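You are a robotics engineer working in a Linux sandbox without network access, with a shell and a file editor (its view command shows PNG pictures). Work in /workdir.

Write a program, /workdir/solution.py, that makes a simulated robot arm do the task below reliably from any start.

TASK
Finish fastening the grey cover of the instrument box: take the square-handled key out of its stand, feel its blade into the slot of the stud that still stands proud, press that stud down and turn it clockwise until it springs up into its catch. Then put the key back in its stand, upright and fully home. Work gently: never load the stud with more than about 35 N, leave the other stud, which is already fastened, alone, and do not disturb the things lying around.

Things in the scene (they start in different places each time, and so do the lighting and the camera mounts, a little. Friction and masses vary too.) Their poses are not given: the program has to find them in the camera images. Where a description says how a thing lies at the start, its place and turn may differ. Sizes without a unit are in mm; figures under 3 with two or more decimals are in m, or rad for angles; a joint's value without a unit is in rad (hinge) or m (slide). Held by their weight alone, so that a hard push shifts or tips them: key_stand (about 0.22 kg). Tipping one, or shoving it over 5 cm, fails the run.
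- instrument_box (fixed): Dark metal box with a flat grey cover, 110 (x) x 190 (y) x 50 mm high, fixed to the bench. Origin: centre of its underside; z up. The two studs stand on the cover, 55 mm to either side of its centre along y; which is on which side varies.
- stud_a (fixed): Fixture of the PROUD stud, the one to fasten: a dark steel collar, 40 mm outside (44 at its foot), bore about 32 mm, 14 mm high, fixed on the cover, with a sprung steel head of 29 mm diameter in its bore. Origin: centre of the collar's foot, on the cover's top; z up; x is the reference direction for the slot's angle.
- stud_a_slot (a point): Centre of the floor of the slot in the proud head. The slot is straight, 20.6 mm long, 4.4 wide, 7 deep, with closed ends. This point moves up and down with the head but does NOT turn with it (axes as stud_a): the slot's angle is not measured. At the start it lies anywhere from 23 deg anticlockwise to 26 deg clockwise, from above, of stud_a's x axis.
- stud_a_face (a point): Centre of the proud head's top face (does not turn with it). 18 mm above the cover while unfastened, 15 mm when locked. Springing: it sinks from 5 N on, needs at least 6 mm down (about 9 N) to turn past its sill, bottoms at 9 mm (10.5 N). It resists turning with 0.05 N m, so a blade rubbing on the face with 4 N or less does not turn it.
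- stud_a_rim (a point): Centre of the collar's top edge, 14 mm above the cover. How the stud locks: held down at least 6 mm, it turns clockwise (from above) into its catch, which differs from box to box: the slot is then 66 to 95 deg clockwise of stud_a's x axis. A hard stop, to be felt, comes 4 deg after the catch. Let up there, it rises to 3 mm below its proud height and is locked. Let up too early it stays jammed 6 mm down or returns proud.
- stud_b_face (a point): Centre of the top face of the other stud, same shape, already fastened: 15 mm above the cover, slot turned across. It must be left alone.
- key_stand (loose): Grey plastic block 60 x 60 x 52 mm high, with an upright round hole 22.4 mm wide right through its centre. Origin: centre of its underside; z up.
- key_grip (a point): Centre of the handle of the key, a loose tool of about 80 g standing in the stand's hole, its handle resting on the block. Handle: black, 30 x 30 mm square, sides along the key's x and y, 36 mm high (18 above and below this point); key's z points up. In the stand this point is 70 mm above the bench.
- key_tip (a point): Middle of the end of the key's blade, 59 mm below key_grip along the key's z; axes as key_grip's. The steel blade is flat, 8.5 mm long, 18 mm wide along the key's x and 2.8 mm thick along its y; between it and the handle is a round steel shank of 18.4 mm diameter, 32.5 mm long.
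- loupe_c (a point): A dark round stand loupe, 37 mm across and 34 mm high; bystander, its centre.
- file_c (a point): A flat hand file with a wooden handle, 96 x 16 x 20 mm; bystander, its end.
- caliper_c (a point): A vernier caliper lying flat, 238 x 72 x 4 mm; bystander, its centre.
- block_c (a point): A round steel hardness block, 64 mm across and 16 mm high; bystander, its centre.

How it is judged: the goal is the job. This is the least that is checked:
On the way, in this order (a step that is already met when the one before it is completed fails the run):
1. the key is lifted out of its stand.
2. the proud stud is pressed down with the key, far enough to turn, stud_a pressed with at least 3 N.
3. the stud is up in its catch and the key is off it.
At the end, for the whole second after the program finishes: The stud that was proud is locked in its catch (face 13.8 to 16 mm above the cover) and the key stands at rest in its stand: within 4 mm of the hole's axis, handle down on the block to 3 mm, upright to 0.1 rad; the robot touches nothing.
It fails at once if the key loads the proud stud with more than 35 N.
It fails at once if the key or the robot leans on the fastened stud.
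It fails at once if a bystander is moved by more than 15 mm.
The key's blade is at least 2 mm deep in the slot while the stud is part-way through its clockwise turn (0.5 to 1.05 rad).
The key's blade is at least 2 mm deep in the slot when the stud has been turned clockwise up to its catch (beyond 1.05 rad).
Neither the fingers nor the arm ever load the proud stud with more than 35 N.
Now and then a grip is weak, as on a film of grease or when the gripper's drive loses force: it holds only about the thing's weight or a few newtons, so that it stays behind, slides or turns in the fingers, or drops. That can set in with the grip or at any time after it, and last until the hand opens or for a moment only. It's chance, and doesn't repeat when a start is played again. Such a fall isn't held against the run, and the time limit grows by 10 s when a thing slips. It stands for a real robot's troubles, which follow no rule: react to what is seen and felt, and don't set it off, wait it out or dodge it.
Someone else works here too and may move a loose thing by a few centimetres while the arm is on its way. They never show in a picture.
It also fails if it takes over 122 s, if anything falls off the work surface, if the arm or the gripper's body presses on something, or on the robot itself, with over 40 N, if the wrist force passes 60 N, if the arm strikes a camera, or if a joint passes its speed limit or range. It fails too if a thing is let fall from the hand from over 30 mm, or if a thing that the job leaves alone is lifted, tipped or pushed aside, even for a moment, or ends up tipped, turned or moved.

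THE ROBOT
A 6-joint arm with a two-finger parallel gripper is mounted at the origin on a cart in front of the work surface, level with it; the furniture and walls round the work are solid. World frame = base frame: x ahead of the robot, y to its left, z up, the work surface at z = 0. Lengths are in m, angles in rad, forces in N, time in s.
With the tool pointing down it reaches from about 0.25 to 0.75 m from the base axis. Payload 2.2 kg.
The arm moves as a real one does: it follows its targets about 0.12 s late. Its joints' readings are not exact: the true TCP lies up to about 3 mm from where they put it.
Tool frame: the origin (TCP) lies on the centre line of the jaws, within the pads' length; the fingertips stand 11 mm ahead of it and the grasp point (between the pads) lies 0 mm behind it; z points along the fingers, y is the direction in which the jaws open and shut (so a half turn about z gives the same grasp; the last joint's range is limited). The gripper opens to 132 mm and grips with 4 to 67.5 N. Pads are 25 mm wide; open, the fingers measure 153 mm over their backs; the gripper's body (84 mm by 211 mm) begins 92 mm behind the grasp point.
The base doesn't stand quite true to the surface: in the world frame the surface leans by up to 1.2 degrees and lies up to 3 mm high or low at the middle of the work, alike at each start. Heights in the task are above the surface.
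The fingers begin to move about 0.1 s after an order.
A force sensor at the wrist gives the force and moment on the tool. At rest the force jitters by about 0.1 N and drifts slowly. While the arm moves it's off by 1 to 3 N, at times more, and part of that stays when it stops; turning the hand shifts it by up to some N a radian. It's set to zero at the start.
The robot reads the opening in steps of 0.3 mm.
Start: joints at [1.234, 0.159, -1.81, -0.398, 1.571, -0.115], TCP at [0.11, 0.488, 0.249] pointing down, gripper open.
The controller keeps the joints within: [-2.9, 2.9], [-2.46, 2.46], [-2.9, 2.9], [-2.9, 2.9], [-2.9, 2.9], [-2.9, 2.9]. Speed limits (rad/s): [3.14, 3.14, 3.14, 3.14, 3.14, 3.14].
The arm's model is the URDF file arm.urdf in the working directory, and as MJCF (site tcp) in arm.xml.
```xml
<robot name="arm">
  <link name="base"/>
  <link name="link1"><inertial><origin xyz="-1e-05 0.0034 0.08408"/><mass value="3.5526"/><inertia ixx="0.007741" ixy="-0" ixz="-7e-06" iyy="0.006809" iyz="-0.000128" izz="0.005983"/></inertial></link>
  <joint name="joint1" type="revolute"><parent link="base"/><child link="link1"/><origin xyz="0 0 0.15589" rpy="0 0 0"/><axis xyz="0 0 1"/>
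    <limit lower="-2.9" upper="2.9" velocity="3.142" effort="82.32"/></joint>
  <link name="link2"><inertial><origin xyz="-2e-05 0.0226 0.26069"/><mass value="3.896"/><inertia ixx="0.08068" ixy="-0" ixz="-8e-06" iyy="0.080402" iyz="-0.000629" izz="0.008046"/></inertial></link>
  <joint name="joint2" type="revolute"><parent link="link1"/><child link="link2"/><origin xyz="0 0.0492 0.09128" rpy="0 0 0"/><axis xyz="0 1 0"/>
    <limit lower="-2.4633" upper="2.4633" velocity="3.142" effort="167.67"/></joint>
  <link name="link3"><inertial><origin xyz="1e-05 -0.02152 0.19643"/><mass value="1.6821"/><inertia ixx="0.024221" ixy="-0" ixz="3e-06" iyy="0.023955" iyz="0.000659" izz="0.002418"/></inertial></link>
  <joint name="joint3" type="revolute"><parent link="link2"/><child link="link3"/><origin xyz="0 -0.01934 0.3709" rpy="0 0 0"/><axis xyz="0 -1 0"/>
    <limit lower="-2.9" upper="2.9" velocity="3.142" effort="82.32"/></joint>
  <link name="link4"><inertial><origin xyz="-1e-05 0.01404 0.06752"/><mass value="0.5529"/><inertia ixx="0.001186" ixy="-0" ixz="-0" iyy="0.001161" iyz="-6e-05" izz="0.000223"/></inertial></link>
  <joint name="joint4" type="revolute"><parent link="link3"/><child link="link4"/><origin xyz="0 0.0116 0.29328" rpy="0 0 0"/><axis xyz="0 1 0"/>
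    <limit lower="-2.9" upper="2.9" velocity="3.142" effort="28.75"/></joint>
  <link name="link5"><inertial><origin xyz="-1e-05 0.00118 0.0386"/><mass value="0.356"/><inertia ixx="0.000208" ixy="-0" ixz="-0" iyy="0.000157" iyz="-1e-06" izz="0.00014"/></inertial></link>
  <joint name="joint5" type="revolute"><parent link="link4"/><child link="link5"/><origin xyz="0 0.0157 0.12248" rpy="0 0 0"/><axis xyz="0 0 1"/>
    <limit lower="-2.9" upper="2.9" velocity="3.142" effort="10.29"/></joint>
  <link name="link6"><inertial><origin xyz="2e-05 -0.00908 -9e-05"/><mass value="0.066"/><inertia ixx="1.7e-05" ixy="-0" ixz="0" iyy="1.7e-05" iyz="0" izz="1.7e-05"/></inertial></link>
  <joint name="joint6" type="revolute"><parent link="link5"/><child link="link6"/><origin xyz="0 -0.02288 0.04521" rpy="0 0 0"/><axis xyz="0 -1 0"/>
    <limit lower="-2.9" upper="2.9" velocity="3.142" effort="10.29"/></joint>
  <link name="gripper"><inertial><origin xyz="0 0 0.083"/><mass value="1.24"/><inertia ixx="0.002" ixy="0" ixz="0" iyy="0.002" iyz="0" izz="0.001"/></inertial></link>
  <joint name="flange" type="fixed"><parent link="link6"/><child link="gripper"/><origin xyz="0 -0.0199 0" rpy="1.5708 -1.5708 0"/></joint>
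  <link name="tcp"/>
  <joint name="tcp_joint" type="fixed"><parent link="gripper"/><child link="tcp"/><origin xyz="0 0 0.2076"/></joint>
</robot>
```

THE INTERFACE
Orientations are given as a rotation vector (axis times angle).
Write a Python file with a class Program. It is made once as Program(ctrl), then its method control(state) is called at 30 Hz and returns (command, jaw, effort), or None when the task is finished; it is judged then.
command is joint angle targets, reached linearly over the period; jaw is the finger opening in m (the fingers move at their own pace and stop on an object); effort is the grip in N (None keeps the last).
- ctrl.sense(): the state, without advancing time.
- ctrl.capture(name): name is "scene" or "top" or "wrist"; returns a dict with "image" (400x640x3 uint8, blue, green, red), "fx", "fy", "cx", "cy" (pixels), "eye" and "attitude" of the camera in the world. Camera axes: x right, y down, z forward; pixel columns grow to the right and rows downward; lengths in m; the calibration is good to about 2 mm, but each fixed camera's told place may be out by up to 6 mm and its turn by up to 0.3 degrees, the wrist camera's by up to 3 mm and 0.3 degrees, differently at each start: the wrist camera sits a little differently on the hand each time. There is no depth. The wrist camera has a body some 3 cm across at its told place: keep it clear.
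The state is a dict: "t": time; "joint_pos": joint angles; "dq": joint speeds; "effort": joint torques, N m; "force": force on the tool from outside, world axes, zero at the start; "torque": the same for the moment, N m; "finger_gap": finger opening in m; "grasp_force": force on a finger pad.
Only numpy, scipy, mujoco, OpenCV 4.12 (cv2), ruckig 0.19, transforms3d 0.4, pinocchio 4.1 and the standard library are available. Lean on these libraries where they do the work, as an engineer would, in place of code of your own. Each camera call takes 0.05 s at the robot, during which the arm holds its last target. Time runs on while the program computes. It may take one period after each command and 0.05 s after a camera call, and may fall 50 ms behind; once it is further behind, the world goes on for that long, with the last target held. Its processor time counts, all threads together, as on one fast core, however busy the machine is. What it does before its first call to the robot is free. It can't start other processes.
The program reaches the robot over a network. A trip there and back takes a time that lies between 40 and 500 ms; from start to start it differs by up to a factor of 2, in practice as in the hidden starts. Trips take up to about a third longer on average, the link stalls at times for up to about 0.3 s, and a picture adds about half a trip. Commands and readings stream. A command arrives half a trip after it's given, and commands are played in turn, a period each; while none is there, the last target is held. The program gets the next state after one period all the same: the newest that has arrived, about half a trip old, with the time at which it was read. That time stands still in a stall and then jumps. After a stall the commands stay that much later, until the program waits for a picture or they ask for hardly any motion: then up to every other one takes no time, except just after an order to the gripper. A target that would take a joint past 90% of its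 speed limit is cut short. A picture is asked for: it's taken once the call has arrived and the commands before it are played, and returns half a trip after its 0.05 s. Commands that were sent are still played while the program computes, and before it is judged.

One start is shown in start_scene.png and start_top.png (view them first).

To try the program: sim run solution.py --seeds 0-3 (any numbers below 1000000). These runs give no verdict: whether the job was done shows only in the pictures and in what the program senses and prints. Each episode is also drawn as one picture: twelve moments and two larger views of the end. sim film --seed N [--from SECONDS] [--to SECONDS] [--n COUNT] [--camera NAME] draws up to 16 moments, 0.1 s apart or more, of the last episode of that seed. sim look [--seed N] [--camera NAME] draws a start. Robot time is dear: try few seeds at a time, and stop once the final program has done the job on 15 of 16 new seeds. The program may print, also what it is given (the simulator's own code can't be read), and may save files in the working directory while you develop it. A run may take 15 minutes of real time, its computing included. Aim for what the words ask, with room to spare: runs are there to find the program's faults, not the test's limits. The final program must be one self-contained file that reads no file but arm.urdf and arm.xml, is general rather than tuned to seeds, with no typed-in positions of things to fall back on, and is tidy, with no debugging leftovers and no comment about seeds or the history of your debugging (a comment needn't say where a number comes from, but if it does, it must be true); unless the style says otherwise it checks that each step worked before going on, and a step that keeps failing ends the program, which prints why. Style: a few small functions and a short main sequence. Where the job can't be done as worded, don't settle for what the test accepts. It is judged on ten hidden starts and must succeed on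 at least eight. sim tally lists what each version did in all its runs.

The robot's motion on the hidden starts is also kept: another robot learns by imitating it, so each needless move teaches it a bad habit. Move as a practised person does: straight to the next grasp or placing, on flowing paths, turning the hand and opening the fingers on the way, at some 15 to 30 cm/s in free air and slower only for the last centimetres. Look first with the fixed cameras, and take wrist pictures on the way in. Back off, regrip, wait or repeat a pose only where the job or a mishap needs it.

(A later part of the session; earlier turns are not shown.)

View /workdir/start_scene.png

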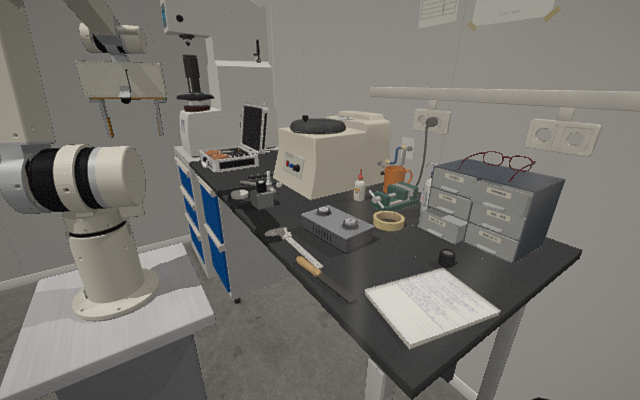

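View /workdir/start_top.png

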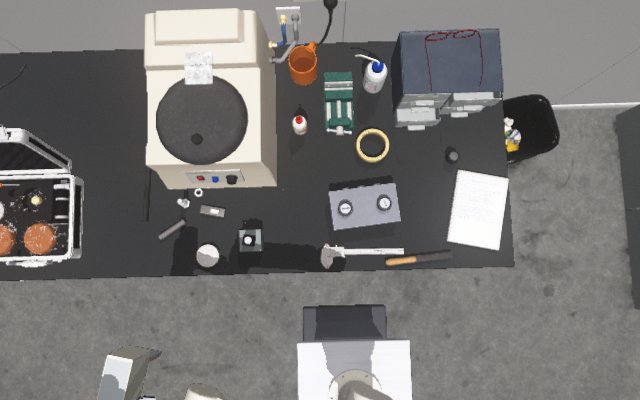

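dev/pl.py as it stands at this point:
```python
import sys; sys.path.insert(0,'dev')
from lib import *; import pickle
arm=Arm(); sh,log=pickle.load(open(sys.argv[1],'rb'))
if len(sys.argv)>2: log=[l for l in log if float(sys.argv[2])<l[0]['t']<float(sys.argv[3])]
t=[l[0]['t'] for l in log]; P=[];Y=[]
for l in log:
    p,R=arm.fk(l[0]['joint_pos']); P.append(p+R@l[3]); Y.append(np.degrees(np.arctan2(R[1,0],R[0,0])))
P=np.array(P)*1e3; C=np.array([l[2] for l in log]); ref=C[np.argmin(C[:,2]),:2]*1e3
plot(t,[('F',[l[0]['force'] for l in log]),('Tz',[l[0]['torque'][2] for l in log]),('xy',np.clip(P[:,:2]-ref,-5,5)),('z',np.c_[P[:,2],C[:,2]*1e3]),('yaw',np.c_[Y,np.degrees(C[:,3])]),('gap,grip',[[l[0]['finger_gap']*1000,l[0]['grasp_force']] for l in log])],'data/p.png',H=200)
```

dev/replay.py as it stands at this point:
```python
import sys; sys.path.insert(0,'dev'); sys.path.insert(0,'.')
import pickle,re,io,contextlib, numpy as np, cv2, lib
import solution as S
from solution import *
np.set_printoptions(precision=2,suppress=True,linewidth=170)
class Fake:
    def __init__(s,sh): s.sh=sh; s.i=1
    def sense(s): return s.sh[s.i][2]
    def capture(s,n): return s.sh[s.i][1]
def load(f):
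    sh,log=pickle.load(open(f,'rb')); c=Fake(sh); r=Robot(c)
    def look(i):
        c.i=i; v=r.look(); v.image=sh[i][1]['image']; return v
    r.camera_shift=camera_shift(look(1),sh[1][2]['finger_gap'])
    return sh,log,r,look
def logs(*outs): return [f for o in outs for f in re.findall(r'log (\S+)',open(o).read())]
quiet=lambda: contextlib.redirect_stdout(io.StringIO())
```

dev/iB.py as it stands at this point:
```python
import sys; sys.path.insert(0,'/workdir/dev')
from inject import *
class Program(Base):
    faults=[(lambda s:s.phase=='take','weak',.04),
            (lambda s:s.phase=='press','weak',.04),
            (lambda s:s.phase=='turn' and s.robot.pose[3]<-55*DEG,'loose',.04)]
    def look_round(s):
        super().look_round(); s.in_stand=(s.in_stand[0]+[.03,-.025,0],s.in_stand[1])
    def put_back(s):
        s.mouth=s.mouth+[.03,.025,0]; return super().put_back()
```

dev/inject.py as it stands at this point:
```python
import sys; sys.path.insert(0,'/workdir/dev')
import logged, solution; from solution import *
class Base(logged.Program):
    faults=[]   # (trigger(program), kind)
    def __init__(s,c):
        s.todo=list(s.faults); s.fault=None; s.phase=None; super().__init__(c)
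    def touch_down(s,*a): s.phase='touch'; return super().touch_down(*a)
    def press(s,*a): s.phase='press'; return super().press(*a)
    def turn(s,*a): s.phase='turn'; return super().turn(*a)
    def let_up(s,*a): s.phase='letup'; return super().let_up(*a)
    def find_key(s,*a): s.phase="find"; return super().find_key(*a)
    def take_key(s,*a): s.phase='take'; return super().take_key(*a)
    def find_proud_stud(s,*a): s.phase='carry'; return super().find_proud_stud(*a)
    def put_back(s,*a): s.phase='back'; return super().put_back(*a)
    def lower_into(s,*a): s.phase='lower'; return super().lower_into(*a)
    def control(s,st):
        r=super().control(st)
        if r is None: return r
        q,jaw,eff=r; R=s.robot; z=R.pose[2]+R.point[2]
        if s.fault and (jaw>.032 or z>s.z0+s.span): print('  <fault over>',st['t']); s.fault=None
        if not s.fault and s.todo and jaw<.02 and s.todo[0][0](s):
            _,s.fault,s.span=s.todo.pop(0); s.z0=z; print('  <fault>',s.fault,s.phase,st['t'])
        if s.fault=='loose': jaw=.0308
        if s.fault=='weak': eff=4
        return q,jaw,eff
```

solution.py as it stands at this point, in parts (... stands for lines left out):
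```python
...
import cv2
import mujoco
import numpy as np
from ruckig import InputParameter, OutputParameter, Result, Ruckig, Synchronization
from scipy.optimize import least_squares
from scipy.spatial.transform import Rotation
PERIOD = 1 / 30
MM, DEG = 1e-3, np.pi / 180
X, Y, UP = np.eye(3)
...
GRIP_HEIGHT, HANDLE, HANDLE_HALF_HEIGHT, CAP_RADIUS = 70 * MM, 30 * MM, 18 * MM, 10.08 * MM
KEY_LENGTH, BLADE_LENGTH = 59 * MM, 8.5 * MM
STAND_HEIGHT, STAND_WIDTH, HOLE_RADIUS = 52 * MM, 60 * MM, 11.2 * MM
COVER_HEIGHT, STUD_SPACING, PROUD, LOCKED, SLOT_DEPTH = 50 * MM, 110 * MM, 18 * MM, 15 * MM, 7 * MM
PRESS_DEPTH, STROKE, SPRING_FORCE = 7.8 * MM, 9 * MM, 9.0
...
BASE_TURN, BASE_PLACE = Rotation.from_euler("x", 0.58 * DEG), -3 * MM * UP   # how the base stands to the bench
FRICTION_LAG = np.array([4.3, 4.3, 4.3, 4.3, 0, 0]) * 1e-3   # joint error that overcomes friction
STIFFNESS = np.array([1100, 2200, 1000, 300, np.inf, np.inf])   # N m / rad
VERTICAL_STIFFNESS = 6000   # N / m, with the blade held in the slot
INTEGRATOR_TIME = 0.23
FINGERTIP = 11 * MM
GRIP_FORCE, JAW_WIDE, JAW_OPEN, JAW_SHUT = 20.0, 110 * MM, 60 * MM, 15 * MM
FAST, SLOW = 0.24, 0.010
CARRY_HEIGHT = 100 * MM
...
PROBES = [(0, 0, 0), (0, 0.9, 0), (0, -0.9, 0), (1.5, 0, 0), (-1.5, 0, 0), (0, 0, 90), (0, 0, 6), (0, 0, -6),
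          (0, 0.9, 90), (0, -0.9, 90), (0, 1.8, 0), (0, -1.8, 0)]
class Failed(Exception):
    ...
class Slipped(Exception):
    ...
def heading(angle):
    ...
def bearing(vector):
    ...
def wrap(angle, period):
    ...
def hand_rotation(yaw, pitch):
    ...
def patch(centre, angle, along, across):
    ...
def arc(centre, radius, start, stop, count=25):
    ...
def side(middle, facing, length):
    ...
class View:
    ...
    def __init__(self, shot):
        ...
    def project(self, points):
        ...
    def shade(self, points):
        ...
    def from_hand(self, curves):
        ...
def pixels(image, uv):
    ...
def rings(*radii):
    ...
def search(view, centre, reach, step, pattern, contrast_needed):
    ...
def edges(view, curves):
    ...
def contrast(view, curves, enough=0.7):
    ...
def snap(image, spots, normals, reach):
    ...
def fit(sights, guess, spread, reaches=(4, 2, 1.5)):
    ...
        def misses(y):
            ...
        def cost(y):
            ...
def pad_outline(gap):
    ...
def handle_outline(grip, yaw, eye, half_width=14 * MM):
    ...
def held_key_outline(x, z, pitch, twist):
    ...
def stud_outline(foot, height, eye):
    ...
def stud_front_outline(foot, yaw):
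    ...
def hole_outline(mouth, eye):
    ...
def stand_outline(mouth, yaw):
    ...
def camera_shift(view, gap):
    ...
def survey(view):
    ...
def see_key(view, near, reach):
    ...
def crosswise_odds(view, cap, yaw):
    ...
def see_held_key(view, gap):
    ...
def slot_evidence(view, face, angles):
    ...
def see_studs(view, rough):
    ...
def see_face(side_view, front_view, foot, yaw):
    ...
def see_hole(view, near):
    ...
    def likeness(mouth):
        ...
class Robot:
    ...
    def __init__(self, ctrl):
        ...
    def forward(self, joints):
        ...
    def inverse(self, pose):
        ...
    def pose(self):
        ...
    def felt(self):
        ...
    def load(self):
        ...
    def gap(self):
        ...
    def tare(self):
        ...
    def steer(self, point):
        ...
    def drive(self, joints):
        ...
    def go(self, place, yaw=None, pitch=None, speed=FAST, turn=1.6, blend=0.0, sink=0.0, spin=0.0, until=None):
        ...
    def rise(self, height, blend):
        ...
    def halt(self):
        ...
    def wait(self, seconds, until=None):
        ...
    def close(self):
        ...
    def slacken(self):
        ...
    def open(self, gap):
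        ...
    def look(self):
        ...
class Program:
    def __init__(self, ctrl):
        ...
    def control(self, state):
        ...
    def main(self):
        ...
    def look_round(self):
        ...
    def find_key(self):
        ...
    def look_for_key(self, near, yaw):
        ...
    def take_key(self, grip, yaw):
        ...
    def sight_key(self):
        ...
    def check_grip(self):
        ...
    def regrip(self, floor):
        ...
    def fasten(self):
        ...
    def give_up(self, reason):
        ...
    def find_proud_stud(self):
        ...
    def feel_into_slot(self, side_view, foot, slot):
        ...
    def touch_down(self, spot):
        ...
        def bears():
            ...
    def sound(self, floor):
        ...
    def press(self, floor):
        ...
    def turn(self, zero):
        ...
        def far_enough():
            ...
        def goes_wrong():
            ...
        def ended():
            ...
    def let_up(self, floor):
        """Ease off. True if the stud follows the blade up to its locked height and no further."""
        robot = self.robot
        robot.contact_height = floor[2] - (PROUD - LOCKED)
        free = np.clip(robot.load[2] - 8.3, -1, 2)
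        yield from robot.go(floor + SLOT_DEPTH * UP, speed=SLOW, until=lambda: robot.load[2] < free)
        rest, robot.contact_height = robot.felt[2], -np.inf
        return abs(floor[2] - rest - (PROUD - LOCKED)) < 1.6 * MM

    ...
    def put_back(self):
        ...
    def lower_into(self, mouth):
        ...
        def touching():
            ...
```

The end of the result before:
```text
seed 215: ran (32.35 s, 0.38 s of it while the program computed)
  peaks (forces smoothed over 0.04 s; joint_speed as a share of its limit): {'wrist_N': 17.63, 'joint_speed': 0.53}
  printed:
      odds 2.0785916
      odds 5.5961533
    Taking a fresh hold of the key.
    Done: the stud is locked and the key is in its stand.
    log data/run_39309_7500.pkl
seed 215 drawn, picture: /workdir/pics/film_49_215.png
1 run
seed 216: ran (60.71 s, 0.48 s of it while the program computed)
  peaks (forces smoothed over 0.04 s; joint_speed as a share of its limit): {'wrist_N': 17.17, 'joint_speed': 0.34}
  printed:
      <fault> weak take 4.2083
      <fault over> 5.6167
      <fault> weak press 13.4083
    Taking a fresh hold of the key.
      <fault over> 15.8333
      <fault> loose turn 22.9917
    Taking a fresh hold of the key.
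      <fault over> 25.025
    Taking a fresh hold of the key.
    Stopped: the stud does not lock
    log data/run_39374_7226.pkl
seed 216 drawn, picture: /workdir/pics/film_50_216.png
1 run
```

```bash
cd /workdir && python3 dev/pl.py data/run_39374_7226.pkl 11 56
```

View /workdir/data/p.png

View /workdir/pics/film_50_216.png

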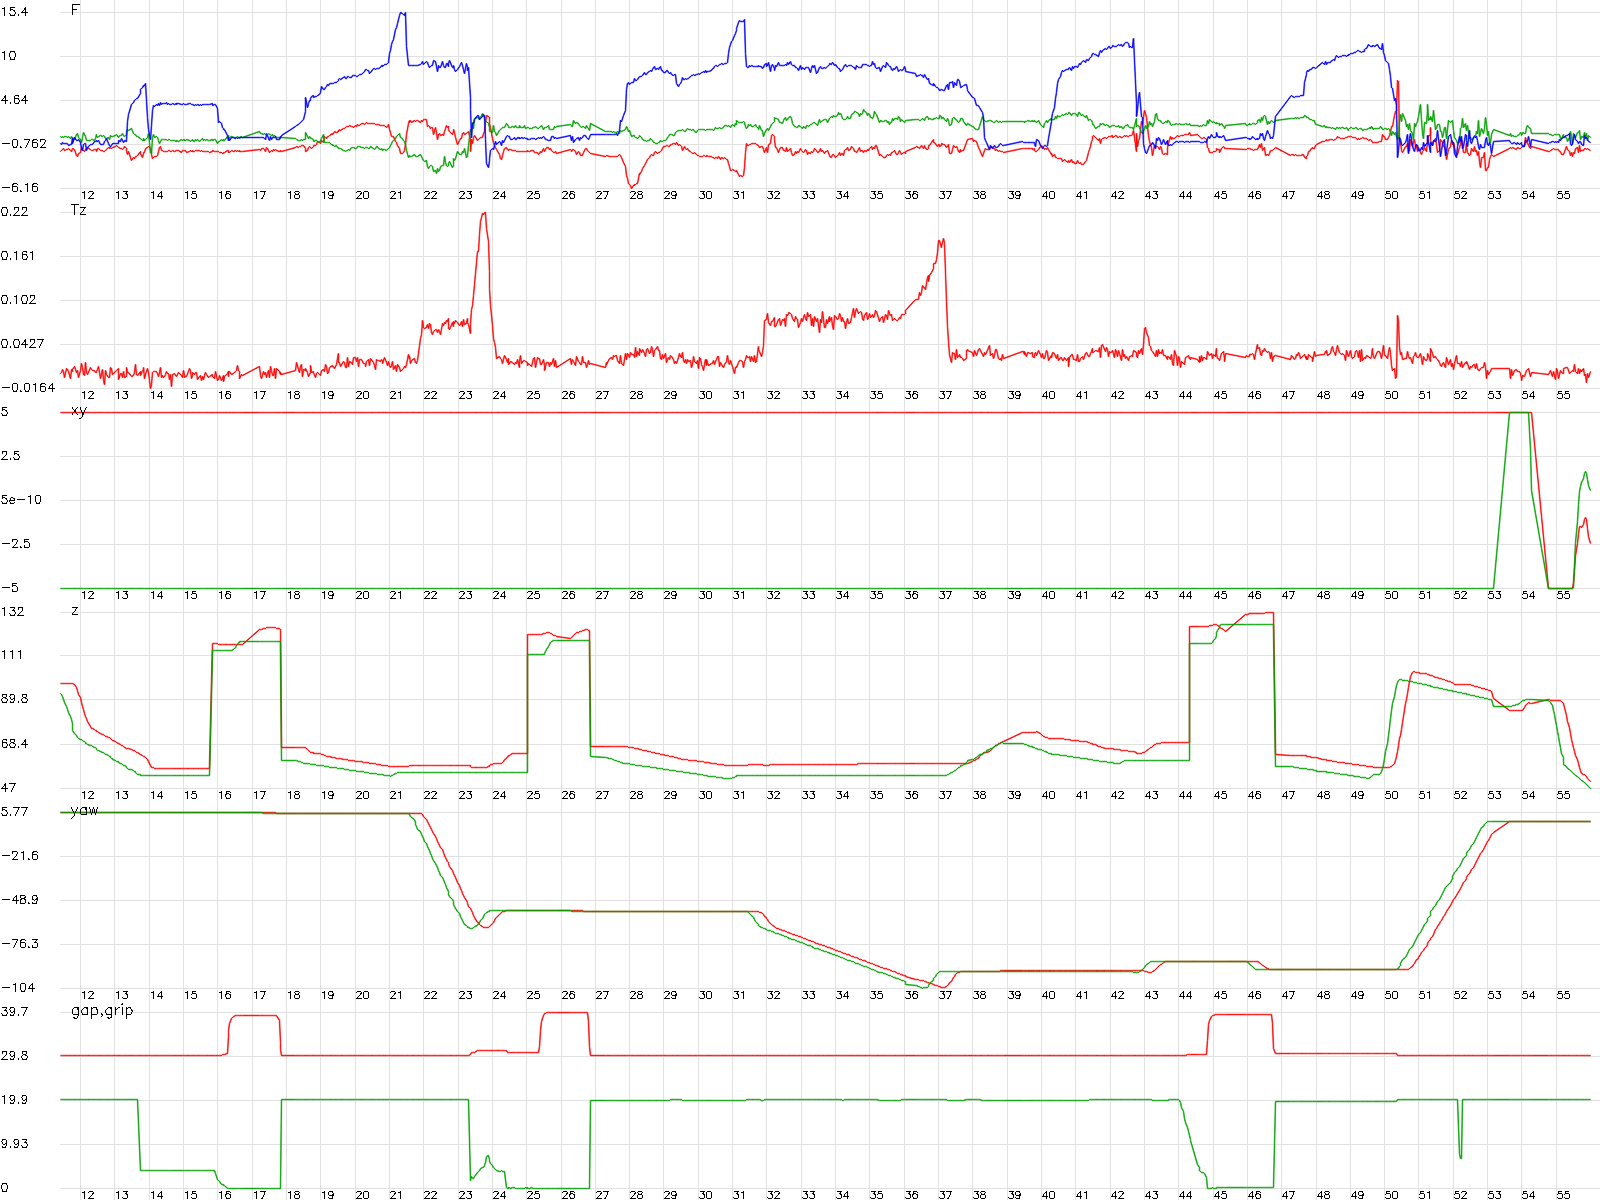

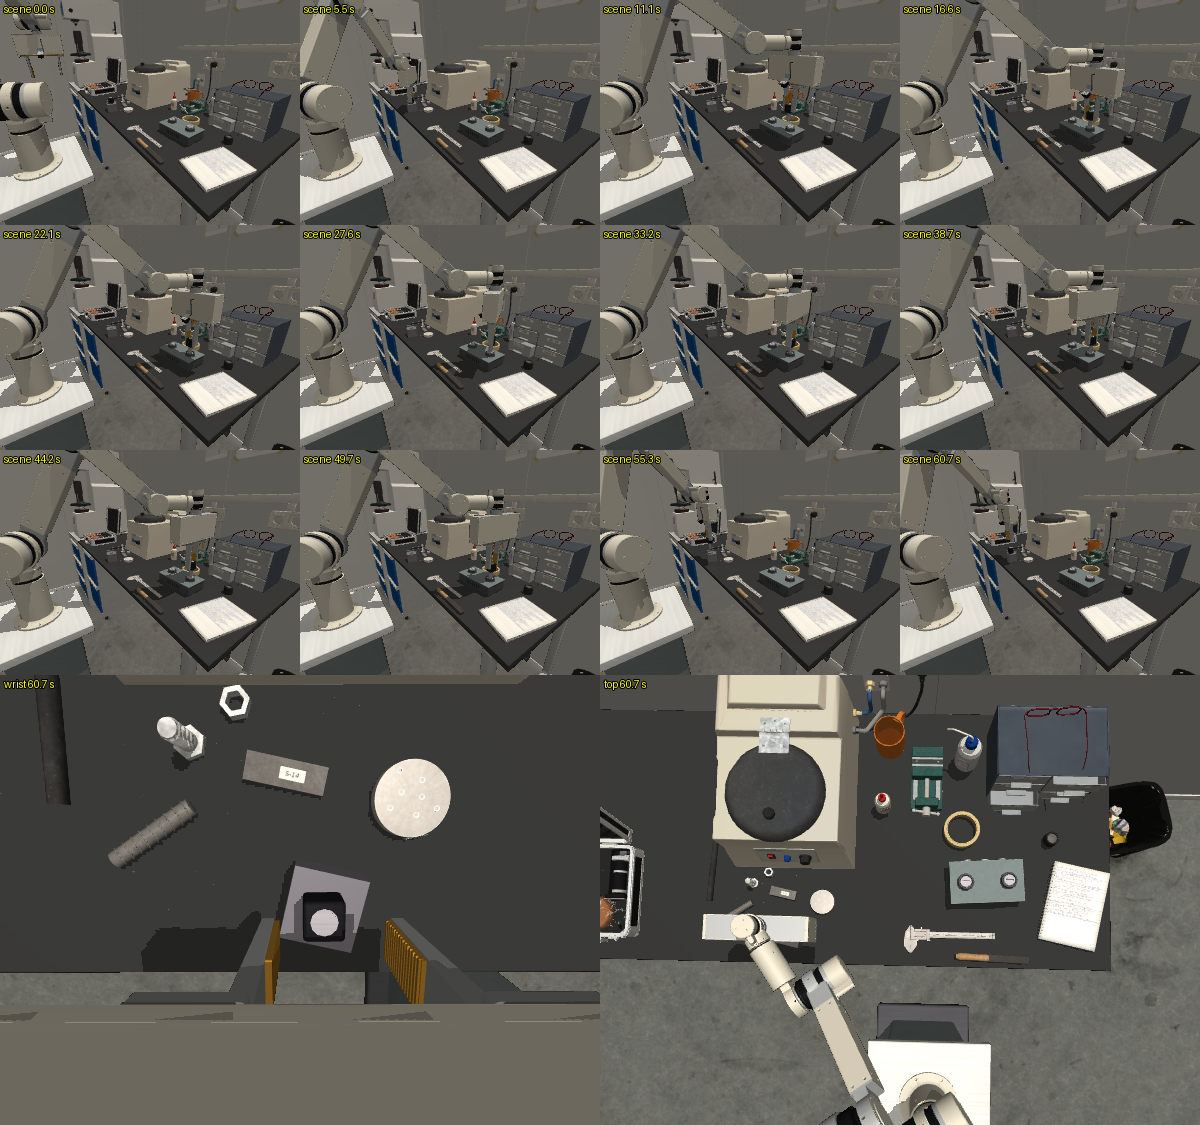

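```bash
cd /workdir && cat > dev/letup.py <<'EOF'
import sys,glob,os; sys.path.insert(0,'dev')
from replay import *
for f in sorted(glob.glob('data/run_*.pkl'),key=os.path.getmtime):
    with quiet(): sh,log,r,look=load(f)
    if len(sh)!=7: continue
    tare=sh[4][2]['force'][2]
    yaw=np.array([l[2][3] for l in log]); z=np.array([l[2][2] for l in log]); t=np.array([l[0]['t'] for l in log])
    low=np.where((z<.058)&(t>sh[4][2]['t'])&(t<sh[5][2]['t']))[0]
    i0=low[np.argmin(yaw[low])]
    i1=i0+np.argmax(z[i0:]>z[i0]+1e-5)
    F=np.array([l[0]['force'][2] for l in log])-tare
    Z=np.array([(lambda p:(p[0]+p[1]@l[3])[2])(r.forward(l[0]['joint_pos'])) for l in log])*1e3
    seg=slice(i1,i1+60); zz=np.maximum.accumulate(Z[seg])-Z[i0]
    print(f[9:-4].ljust(11),f'turn {np.median(F[i0-30:i0]):4.1f} start {F[i1]:4.1f} |',' '.join(f'{v:4.1f}' for v in np.interp(np.arange(1,10.1,.5),zz+np.arange(60)*1e-6,F[seg])))
EOF
python3 dev/letup.py
```

```text
38722_6747  turn  9.8 start  9.5 |  4.7  4.7  4.4  4.2  4.0  3.6  3.3  3.0  2.7  1.7  0.7 -1.7 -1.6 -1.6 -1.8 -2.1 -1.9 -1.8 -1.6
40311_9823  turn  9.6 start  7.8 |  6.3  5.9  5.5  4.6  4.3  3.9  3.6  3.3  3.0  2.7  2.5 -1.5 -1.4 -1.4 -1.4 -1.1 -2.0 -2.1 -2.3
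40289_8749  turn  9.5 start  7.8 |  5.9  6.0  5.7  5.0  4.6  4.2  3.9  3.7  3.4  2.9 -1.0 -0.9 -1.0 -0.7 -1.0 -0.8 -2.0 -1.8 -1.7
38910_8029  turn 10.2 start 10.0 |  7.1  7.2  6.6  6.1  5.6  5.3  5.0  5.0  4.8  4.6  4.4  1.0 -1.2 -1.6 -1.3 -1.0 -0.9 -0.9 -0.9
40436_7981  turn  9.6 start  8.7 |  6.5  6.3  5.8  5.2  5.1  4.9  4.8  4.6  4.3  3.5  1.6 -0.6 -1.3 -1.5 -1.3 -1.1 -2.0 -2.2 -2.2
40509_8566  turn  9.3 start 10.6 |  6.0  6.0  5.8  5.3  4.9  4.8  4.4  4.2  4.0  3.3  1.4  0.1 -0.2 -0.2 -0.0  0.3 -0.2 -0.1 -0.3
37944_8618  turn  9.7 start  8.9 |  6.4  6.0  5.7  5.2  4.8  4.4  4.7  4.6  4.2  3.7  1.1 -1.0 -3.3 -3.6 -3.9 -3.9 -3.7 -3.6 -3.5
36954_6220  turn 11.5 start 12.9 |  6.8  6.3  6.1  5.7  5.4  5.0  4.8  4.6  4.6  4.2  3.6  0.7 -0.5 -0.3 -0.1 -0.4 -0.2 -0.5 -0.3
37396_8199  turn 11.3 start 11.6 |  6.4  5.9  5.5  5.2  5.0  4.8  4.5  3.9  3.0  2.9  3.1  0.0 -0.8 -0.8 -1.0 -0.7 -0.7 -0.7 -0.6
38248_8521  turn 13.1 start 12.7 |  5.8  5.8  5.0  4.5  4.4  4.2  4.0  3.8  3.6  3.4  2.2 -0.2 -0.4 -0.9 -1.0 -1.0 -1.1 -1.1 -1.0
37048_9998  turn  9.6 start 10.5 |  5.7  5.7  4.9  4.5  4.3  4.2  3.9  3.6  3.2  2.8  0.1 -0.5 -0.5 -0.5 -0.5 -0.5 -0.2 -0.7 -0.7
40467_8812  turn  9.3 start 10.9 |  5.9  5.7  5.3  5.2  4.5  4.3  4.0  3.8  2.7  1.4  0.1 -0.3 -0.6 -0.7 -0.5 -0.5 -0.4 -0.6 -0.8
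39813_7116  turn  9.3 start  9.5 |  5.3  4.9  4.3  4.1  4.1  3.8  3.5  3.0  2.7  2.6 -1.0 -1.0 -0.9 -0.6 -0.6 -0.7 -1.0 -1.0 -1.0
37404_9241  turn 10.1 start 10.2 |  6.2  6.1  5.8  5.6  5.3  5.0  4.9  4.7  4.0  2.7  0.7  0.1 -0.5 -0.6 -0.2 -0.3 -0.3 -0.2 -0.2
37523_7189  turn  9.5 start  9.8 |  6.2  6.0  5.4  5.0  4.8  4.6  4.3  4.1  3.7  1.8  0.0 -0.1 -0.0  0.0  0.1  0.0 -0.1 -0.6 -0.4
38031_7293  turn  9.4 start 10.2 |  5.8  5.9  5.7  5.6  5.2  4.6  4.1  3.6  3.3  3.0  0.2 -0.8 -0.8 -0.5 -0.4 -0.6 -0.9 -0.9 -1.0
39022_9131  turn  8.9 start  8.1 |  5.0  4.7  4.4  4.3  4.4  4.0  3.7  3.3  0.7 -0.6 -0.9 -1.0 -1.1 -0.8 -0.9 -1.3 -0.9 -0.5 -0.5
36982_6591  turn  9.9 start  8.8 |  6.0  5.1  5.1  5.0  4.7  4.4  4.0  3.9  3.7  3.0 -0.1  0.1 -0.1 -0.0 -0.2 -0.1 -0.1 -0.3 -0.3
40914_8393  turn  9.4 start 11.1 |  5.8  5.6  5.2  4.7  4.5  4.3  4.1  3.7  2.9  1.8  0.3 -0.2 -0.1 -0.1  0.1 -0.3 -0.1 -0.3 -0.4
37787_7556  turn  8.9 start 10.4 |  6.0  5.7  5.3  4.8  4.6  4.4  4.1  3.9  3.0  0.3 -0.1 -0.1 -0.3 -0.8 -0.7 -0.7 -0.5 -0.5 -0.3
38409_9159  turn 10.0 start 11.0 |  7.0  6.3  5.9  5.7  5.1  4.9  4.7  4.3  3.8  3.6  3.0 -1.1 -0.8 -0.6 -0.6 -0.5 -0.2  0.1 -0.1
```

```bash
cd /workdir && python3 - <<'EOF'
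s=open('solution.py').read()
a='''        free = np.clip(robot.load[2] - 8.3, -1, 2)
        yield from robot.go(floor + SLOT_DEPTH * UP, speed=SLOW, until=lambda: robot.load[2] < free)
'''
b='''        yield from robot.go(floor + SLOT_DEPTH * UP, speed=SLOW, until=lambda: robot.load[2] < 1.5)
'''
assert a in s
open('solution.py','w').write(s.replace(a,b))
EOF
cat > dev/rest.py <<'EOF'
import sys; sys.path.insert(0,'/workdir/dev')
EOF
rm dev/rest.py
python3 - <<'EOF'
s=open('/workdir/dev/inject.py').read()
s=s.replace("    def let_up(s,*a): s.phase='letup'; return super().let_up(*a)\n","""    def let_up(s,floor):
        s.phase='letup'; ok=yield from super().let_up(floor); print('  rest',ok,round((s.robot.felt[2]-floor[2])*1e3,2)); return ok
""")
open('/workdir/dev/inject.py','w').write(s)
EOF
grep -h '#rest' *.txt data/*.txt /tmp/*.txt 2>/dev/null | head -30; sim run dev/iB.py --seeds 216 > a.txt 2>&1; cat a.txt
```

```text
    #rest -2.593847793301893 26.4
    #rest -2.552424189718794 34.6083
    #rest -2.3904517116848307 30.9417
    #rest -2.814730286792529 40.475
    #rest -2.512287242436996 30.4
    #rest -2.475729985181613 18.8417
    #rest -2.4352388595794485 16.65
    #rest -2.6745684022870115 20.425
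    #rest -2.822333710068292 18.2333
    #rest -2.4976371463375364 18.1583
    #rest -2.4848208700082792 18.825
    #rest -2.422419767666523 19.1083
    #rest -2.8264718165851024 18.9083
    #rest -2.5447964924175186 17.3667
    #rest -2.3045045057797227 17.025
    #rest -3.548495633744507 16.625
    #rest -2.488857922440045 18.6583
    #rest -2.0958236268393065 18.7917
    #rest -2.713205278421456 17.725
seed 216: ran (42.59 s, 0.53 s of it while the program computed)
  peaks (forces smoothed over 0.04 s; joint_speed as a share of its limit): {'wrist_N': 17.98, 'joint_speed': 0.34}
  printed:
      <fault> weak take 4.2333
      <fault over> 5.65
      <fault> weak press 13.5167
    Taking a fresh hold of the key.
      <fault over> 17.8833
      <fault> loose turn 19.3833
      <fault over> 20.7917
      rest True -2.53
    Done: the stud is locked and the key is in its stand.
    log data/run_39374_7226.pkl
seed 216 drawn, picture: /workdir/pics/film_51_216.png
1 run
```

```bash
cd /workdir && md5sum solution.py && sim run solution.py --seeds 300-303 2>&1 | tee f1.txt
```

```text
9373417a8c044a586879067d627e2c9f  solution.py
seed 300: ran (29.59 s, 0.22 s of it while the program computed)
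  peaks (forces smoothed over 0.04 s; joint_speed as a share of its limit): {'wrist_N': 9.7, 'joint_speed': 0.32}
  printed:
    Done: the stud is locked and the key is in its stand.
seed 301: ran (26.62 s, 0.25 s of it while the program computed)
  peaks (forces smoothed over 0.04 s; joint_speed as a share of its limit): {'wrist_N': 10.15, 'joint_speed': 0.52}
  printed:
    Done: the stud is locked and the key is in its stand.
seed 302: ran (33.31 s, 0.23 s of it while the program computed)
  peaks (forces smoothed over 0.04 s; joint_speed as a share of its limit): {'wrist_N': 9.79, 'joint_speed': 0.4}
  printed:
    Slip: the key has left the fingers
    Done: the stud is locked and the key is in its stand.
seed 303: ran (28.77 s, 0.22 s of it while the program computed)
  peaks (forces smoothed over 0.04 s; joint_speed as a share of its limit): {'wrist_N': 11.84, 'joint_speed': 0.25}
  printed:
    Done: the stud is locked and the key is in its stand.
seed 300 drawn, picture: /workdir/pics/film_55_300.png
seed 301 drawn, picture: /workdir/pics/film_55_301.png
seed 302 drawn, picture: /workdir/pics/film_55_302.png
seed 303 drawn, picture: /workdir/pics/film_55_303.png
4 run
```

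View /workdir/pics/film_55_302.png

```bash
cd /workdir && sim run solution.py --seeds 304-307 2>&1 | tee f2.txt
```

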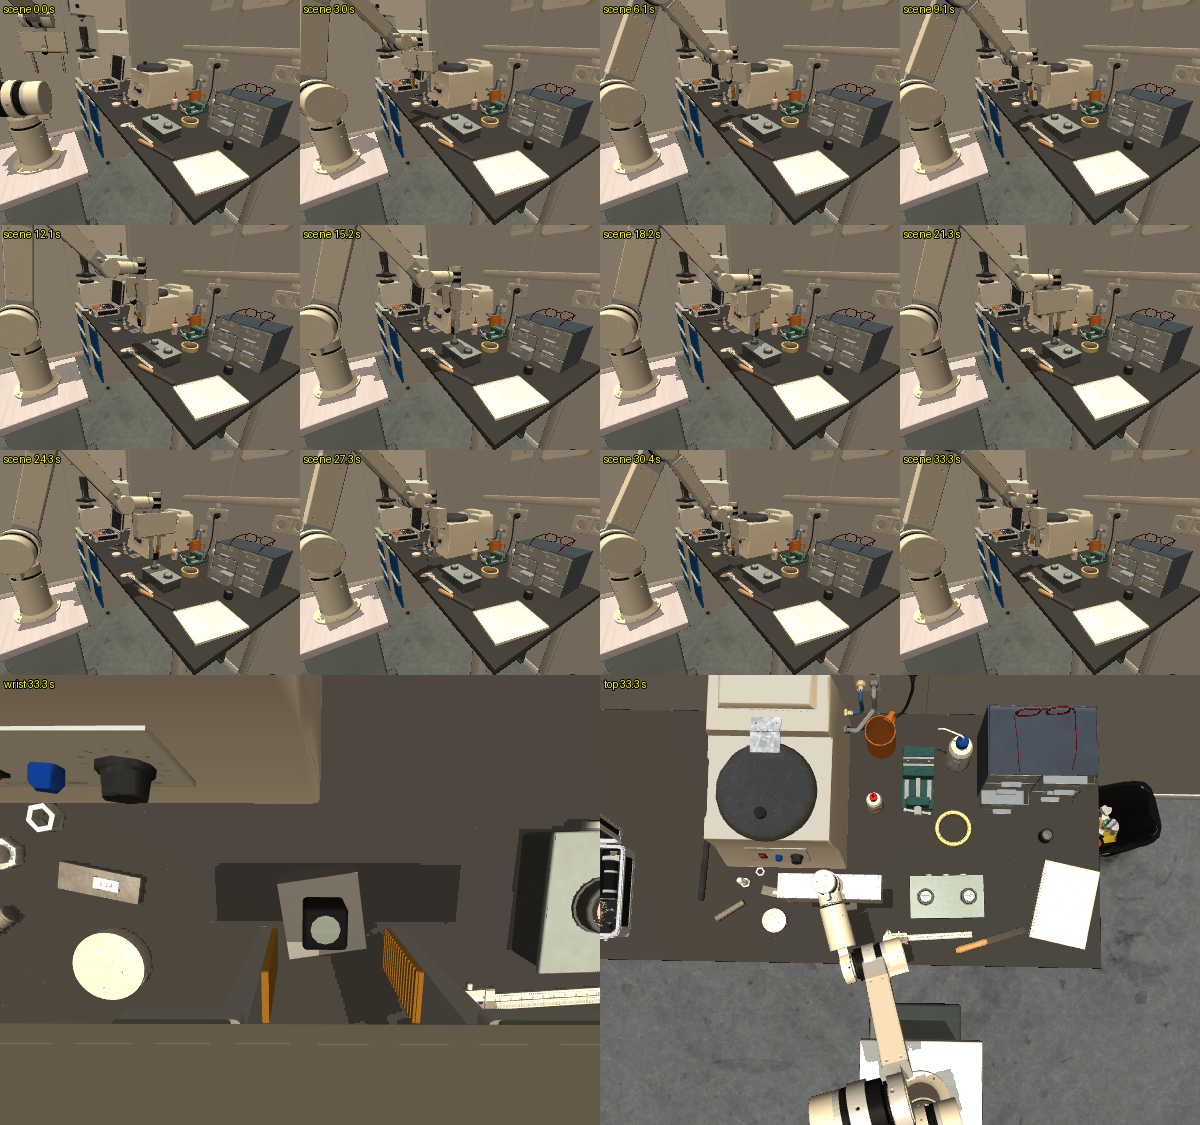

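```text
seed 304: ran (27.14 s, 0.27 s of it while the program computed)
  peaks (forces smoothed over 0.04 s; joint_speed as a share of its limit): {'wrist_N': 9.78, 'joint_speed': 0.39}
  printed:
    Done: the stud is locked and the key is in its stand.
seed 305: ran (30.29 s, 0.22 s of it while the program computed)
  peaks (forces smoothed over 0.04 s; joint_speed as a share of its limit): {'wrist_N': 10.0, 'joint_speed': 0.25}
  printed:
    Done: the stud is locked and the key is in its stand.
seed 306: ran (28.57 s, 0.27 s of it while the program computed)
  peaks (forces smoothed over 0.04 s; joint_speed as a share of its limit): {'wrist_N': 11.16, 'joint_speed': 0.59}
  printed:
    Done: the stud is locked and the key is in its stand.
seed 307: ran (28.18 s, 0.26 s of it while the program computed)
  peaks (forces smoothed over 0.04 s; joint_speed as a share of its limit): {'wrist_N': 9.61, 'joint_speed': 0.55}
  printed:
    Done: the stud is locked and the key is in its stand.
seed 304 drawn, picture: /workdir/pics/film_59_304.png
seed 305 drawn, picture: /workdir/pics/film_59_305.png
seed 306 drawn, picture: /workdir/pics/film_59_306.png
seed 307 drawn, picture: /workdir/pics/film_59_307.png
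4 run
```

```bash
cd /workdir && sim run solution.py --seeds 308-311 2>&1 | tee f3.txt
```

```text
seed 308: stopped at 4.38 s: the arm or the gripper's body pressed on something with over 40 N (gripper body/arm wrist3 on polisher_c4) (4.38 s, 0.06 s of it while the program computed)
  peaks (forces smoothed over 0.04 s; joint_speed as a share of its limit): {'wrist_N': 42.43, 'joint_speed': 0.21}
seed 309: ran (27.98 s, 0.26 s of it while the program computed)
  peaks (forces smoothed over 0.04 s; joint_speed as a share of its limit): {'wrist_N': 11.65, 'joint_speed': 0.25}
  printed:
    Done: the stud is locked and the key is in its stand.
seed 310: ran (27.66 s, 0.26 s of it while the program computed)
  peaks (forces smoothed over 0.04 s; joint_speed as a share of its limit): {'wrist_N': 10.18, 'joint_speed': 0.4}
  printed:
    Done: the stud is locked and the key is in its stand.
seed 311: ran (34.34 s, 0.21 s of it while the program computed)
  peaks (forces smoothed over 0.04 s; joint_speed as a share of its limit): {'wrist_N': 11.24, 'joint_speed': 0.62}
  printed:
    Slip: the key has left the fingers
    Done: the stud is locked and the key is in its stand.
seed 308 drawn, picture: /workdir/pics/film_63_308.png
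seed 309 drawn, picture: /workdir/pics/film_63_309.png
seed 310 drawn, picture: /workdir/pics/film_63_310.png
seed 311 drawn, picture: /workdir/pics/film_63_311.png
4 run
```

View /workdir/pics/film_63_308.png

View /workdir/pics/film_63_311.png

```bash
cd /workdir && ls data | head -80; ls pics | wc -l; cat dev/snap.py; sed -n 1,60p dev/lib.py; sim look --help
```

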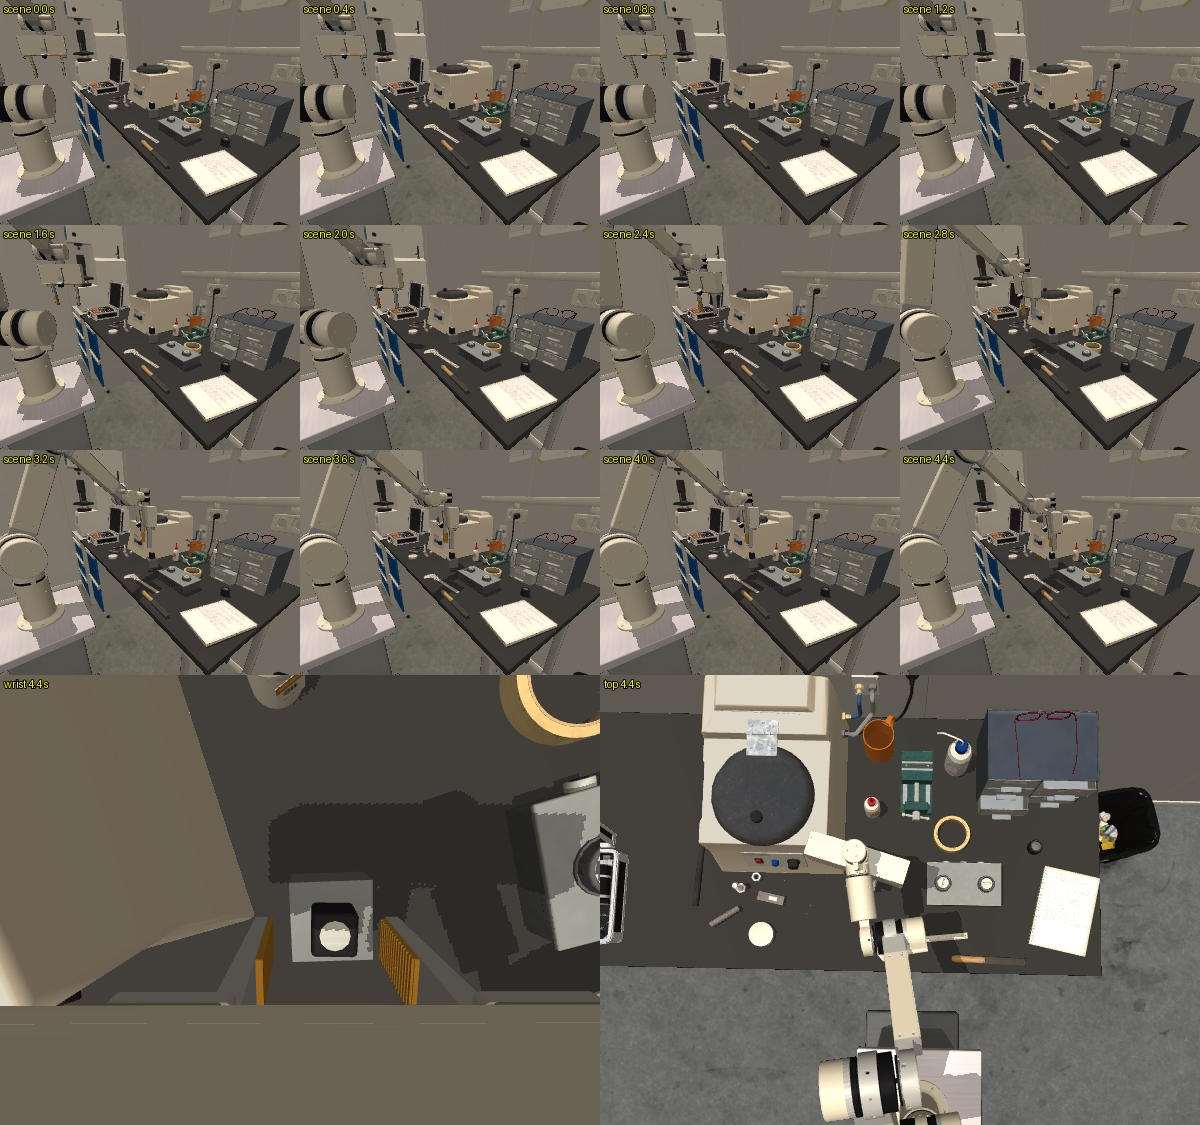

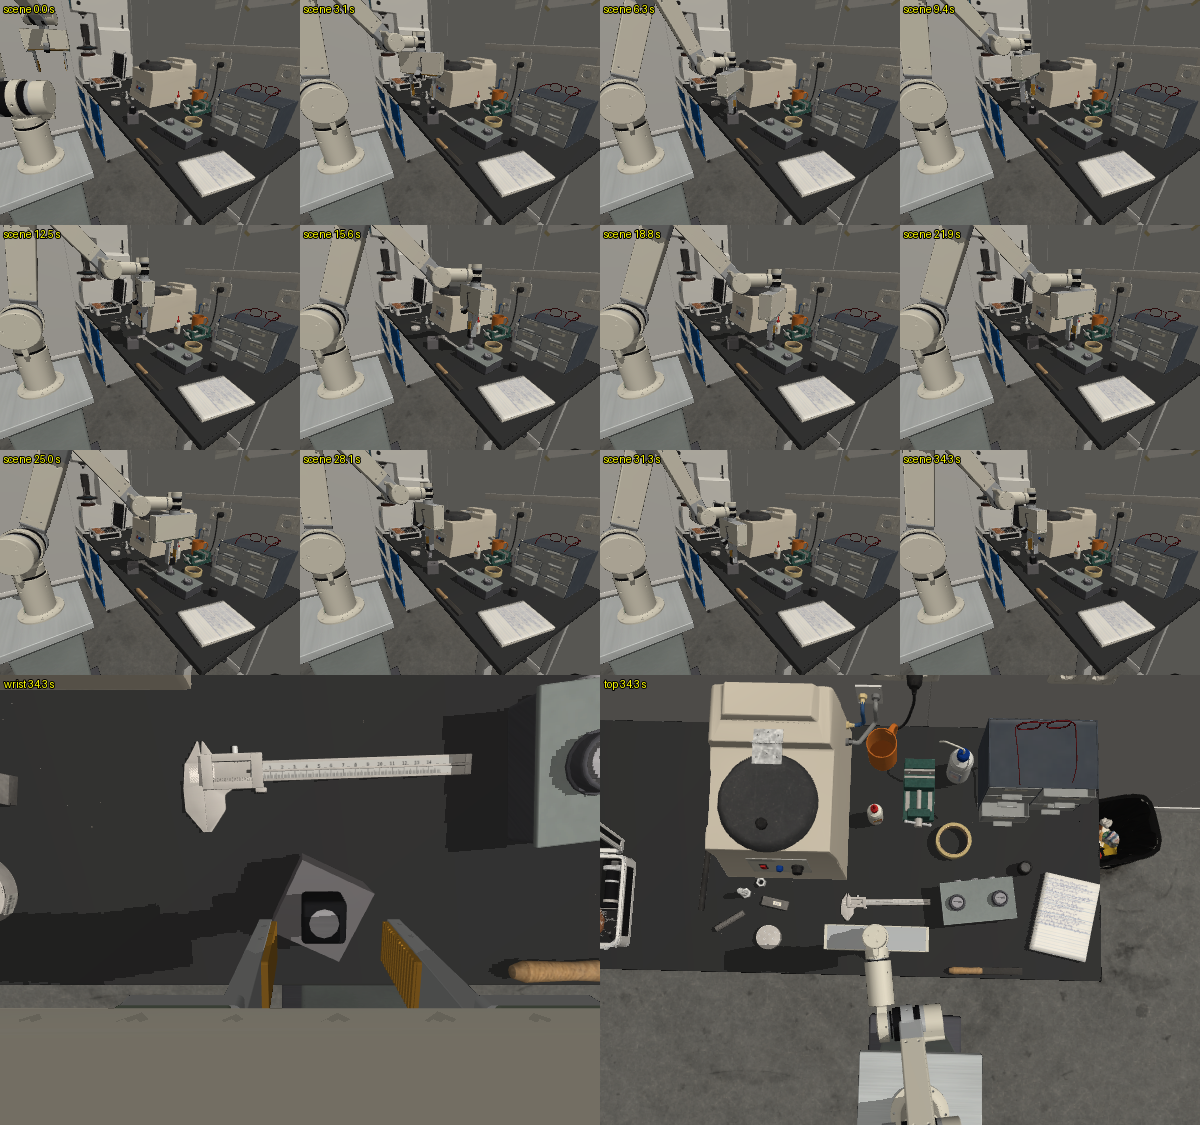

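```text
a.png
b.png
e2_424_154.pkl
e2_458_244.pkl
e2_494_292.pkl
ex_438_220.pkl
ex_518_172.pkl
ex_526_268.pkl
ident.pkl
m.png
oA.txt
oB.txt
oC.txt
oE.txt
out.txt
out1.txt
out2.txt
out3.txt
p.png
p0.png
p1.png
run_36954_6220.pkl
run_36982_6591.pkl
run_37048_9998.pkl
run_37318_7783.pkl
run_37396_8199.pkl
run_37404_9241.pkl
run_37523_7189.pkl
run_37557_8178.pkl
run_37705_8136.pkl
run_37787_7556.pkl
run_37944_8618.pkl
run_38031_7293.pkl
run_38043_8438.pkl
run_38248_8521.pkl
run_38402_7847.pkl
run_38409_9159.pkl
run_38722_6747.pkl
run_38799_9778.pkl
run_38910_8029.pkl
run_38981_8920.pkl
run_39022_9131.pkl
run_39204_8250.pkl
run_39241_8486.pkl
run_39309_7500.pkl
run_39374_7226.pkl
run_39813_7116.pkl
run_40289_8749.pkl
run_40311_9823.pkl
run_40436_7981.pkl
run_40467_8812.pkl
run_40509_8566.pkl
run_40914_8393.pkl
s0.png
s1.png
snap0.pkl
snap1.pkl
top_100.png
top_101.png
top_102.png
top_103.png
top_104.png
top_105.png
top_106.png
top_107.png
top_108.png
top_109.png
top_110.png
top_111.png
top_112.png
top_113.png
top_114.png
top_115.png
top_116.png
top_117.png
top_118.png
top_119.png
top_120.png
top_121.png
top_122.png
77
import numpy as np, pickle, os, time
class Program:
    def __init__(s, ctrl):
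        s.c=ctrl
        st=ctrl.sense(); print(st)
        d={}
        for n in ("top","scene","wrist"):
            d[n]=ctrl.capture(n); print(n,{k:v for k,v in d[n].items() if k!='image'}, ctrl.sense()['t'])
        d['state']=st
        i=0
        while os.path.exists(f'data/snap{i}.pkl'): i+=1
        pickle.dump(d,open(f'data/snap{i}.pkl','wb')); print(i, os.getcwd())
    def control(s,st): return None
import numpy as np, cv2, mujoco
from scipy.spatial.transform import Rotation
class View:
    def __init__(s, shot):
        s.image=shot['image']; s.grey=cv2.cvtColor(shot['image'],cv2.COLOR_BGR2GRAY).astype(np.float32)
        s.K=np.array([[shot['fx'],0,shot['cx']],[0,shot['fy'],shot['cy']],[0,0,1]])
        s.eye=np.array(shot['eye']); s.R=Rotation.from_rotvec(shot['attitude']).as_matrix()
    def project(s,p):
        c=(np.asarray(p)-s.eye)@s.R@s.K.T
        return c[...,:2]/c[...,2:]
    def sample(s,p,img=None):
        uv=s.project(p).astype(np.float32)
        return cv2.remap(s.grey if img is None else img,uv[...,0],uv[...,1],cv2.INTER_LINEAR)
def grid(c,half,step,z):
    a=np.arange(-half,half+step/2,step)
    X,Y=np.meshgrid(a+c[0],a+c[1],indexing='ij')
    return np.dstack([X,Y,np.full_like(X,z)])
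def peaks(score,G,n,gap):
    top=np.argwhere((score==cv2.dilate(score,np.ones((gap,gap)))))
    top=sorted(top,key=lambda ij:-score[tuple(ij)])[:n]
    return [(float(score[tuple(ij)]),G[tuple(ij)]) for ij in top]
def ncc(img,t):
    h=t.shape[0]//2
    return np.pad(cv2.matchTemplate(img,t.astype(np.float32),cv2.TM_CCOEFF_NORMED),h)
def find_studs(v):
    G=grid((0.45,0),0.45,0.002,0.065); img=v.sample(G)
    r=np.linalg.norm(grid((0,0),0.028,0.002,0),axis=2)
    t=cv2.GaussianBlur(np.select([r<.0145,r<.021],[1,.25],.7),(0,0),.8)
    P=peaks(ncc(img,t),G,8,9)
    best=max(((a[0]+b[0],a[1],b[1]) for a in P for b in P if abs(np.linalg.norm(a[1]-b[1])-.11)<.008),key=lambda x:x[0])
    return best,[round(p[0],2) for p in P]
def find_key(v):
    G=grid((0.45,0),0.45,0.002,0.088); img=v.sample(G)
    r=np.linalg.norm(grid((0,0),0.026,0.002,0),axis=2)
    t=cv2.GaussianBlur(np.select([r<.0105,r<.018],[1,.1],.45),(0,0),.8)
    return peaks(ncc(img,t),G,3,9)
def find_key(v):
    G=grid((0.45,0),0.45,0.002,0.075); img=v.sample(G)
    r=np.linalg.norm(grid((0,0),0.046,0.002,0),axis=2)
    t=cv2.GaussianBlur(np.select([r<.0105,r<.018,r<.034],[1,.1,.55],.2),(0,0),1.)
    sc=ncc(img,t)
    cap=cv2.blur(img,(5,5))
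    sc[cap<170]=0
    return peaks(sc,G,3,9)
def down(yaw): return Rotation.from_euler('z',yaw).as_matrix()@np.diag([1.,-1,-1])
class Arm:
    def __init__(s):
        s.m=mujoco.MjModel.from_xml_path('arm.xml'); s.d=mujoco.MjData(s.m)
    def fk(s,q):
        s.d.qpos[:]=q; mujoco.mj_kinematics(s.m,s.d)
        return s.d.site_xpos[0].copy(), s.d.site_xmat[0].reshape(3,3).copy()
    def ik(s,p,R,q):
        J=np.zeros((6,6))
        for _ in range(20):
            p0,R0=s.fk(q); e=np.r_[p-p0,Rotation.from_matrix(R@R0.T).as_rotvec()]
            if np.abs(e).max()<1e-6: break
            mujoco.mj_comPos(s.m,s.d); mujoco.mj_jacSite(s.m,s.d,J[:3],J[3:],0)
            q=q+np.linalg.solve(J.T@J+1e-6*np.eye(6),J.T@e)
        return q
from scipy.optimize import least_squares
usage: sim look [-h] [--seed SEED] [--camera CAMERA]

options:
  -h, --help       show this help message and exit
  --seed SEED
  --camera CAMERA
```

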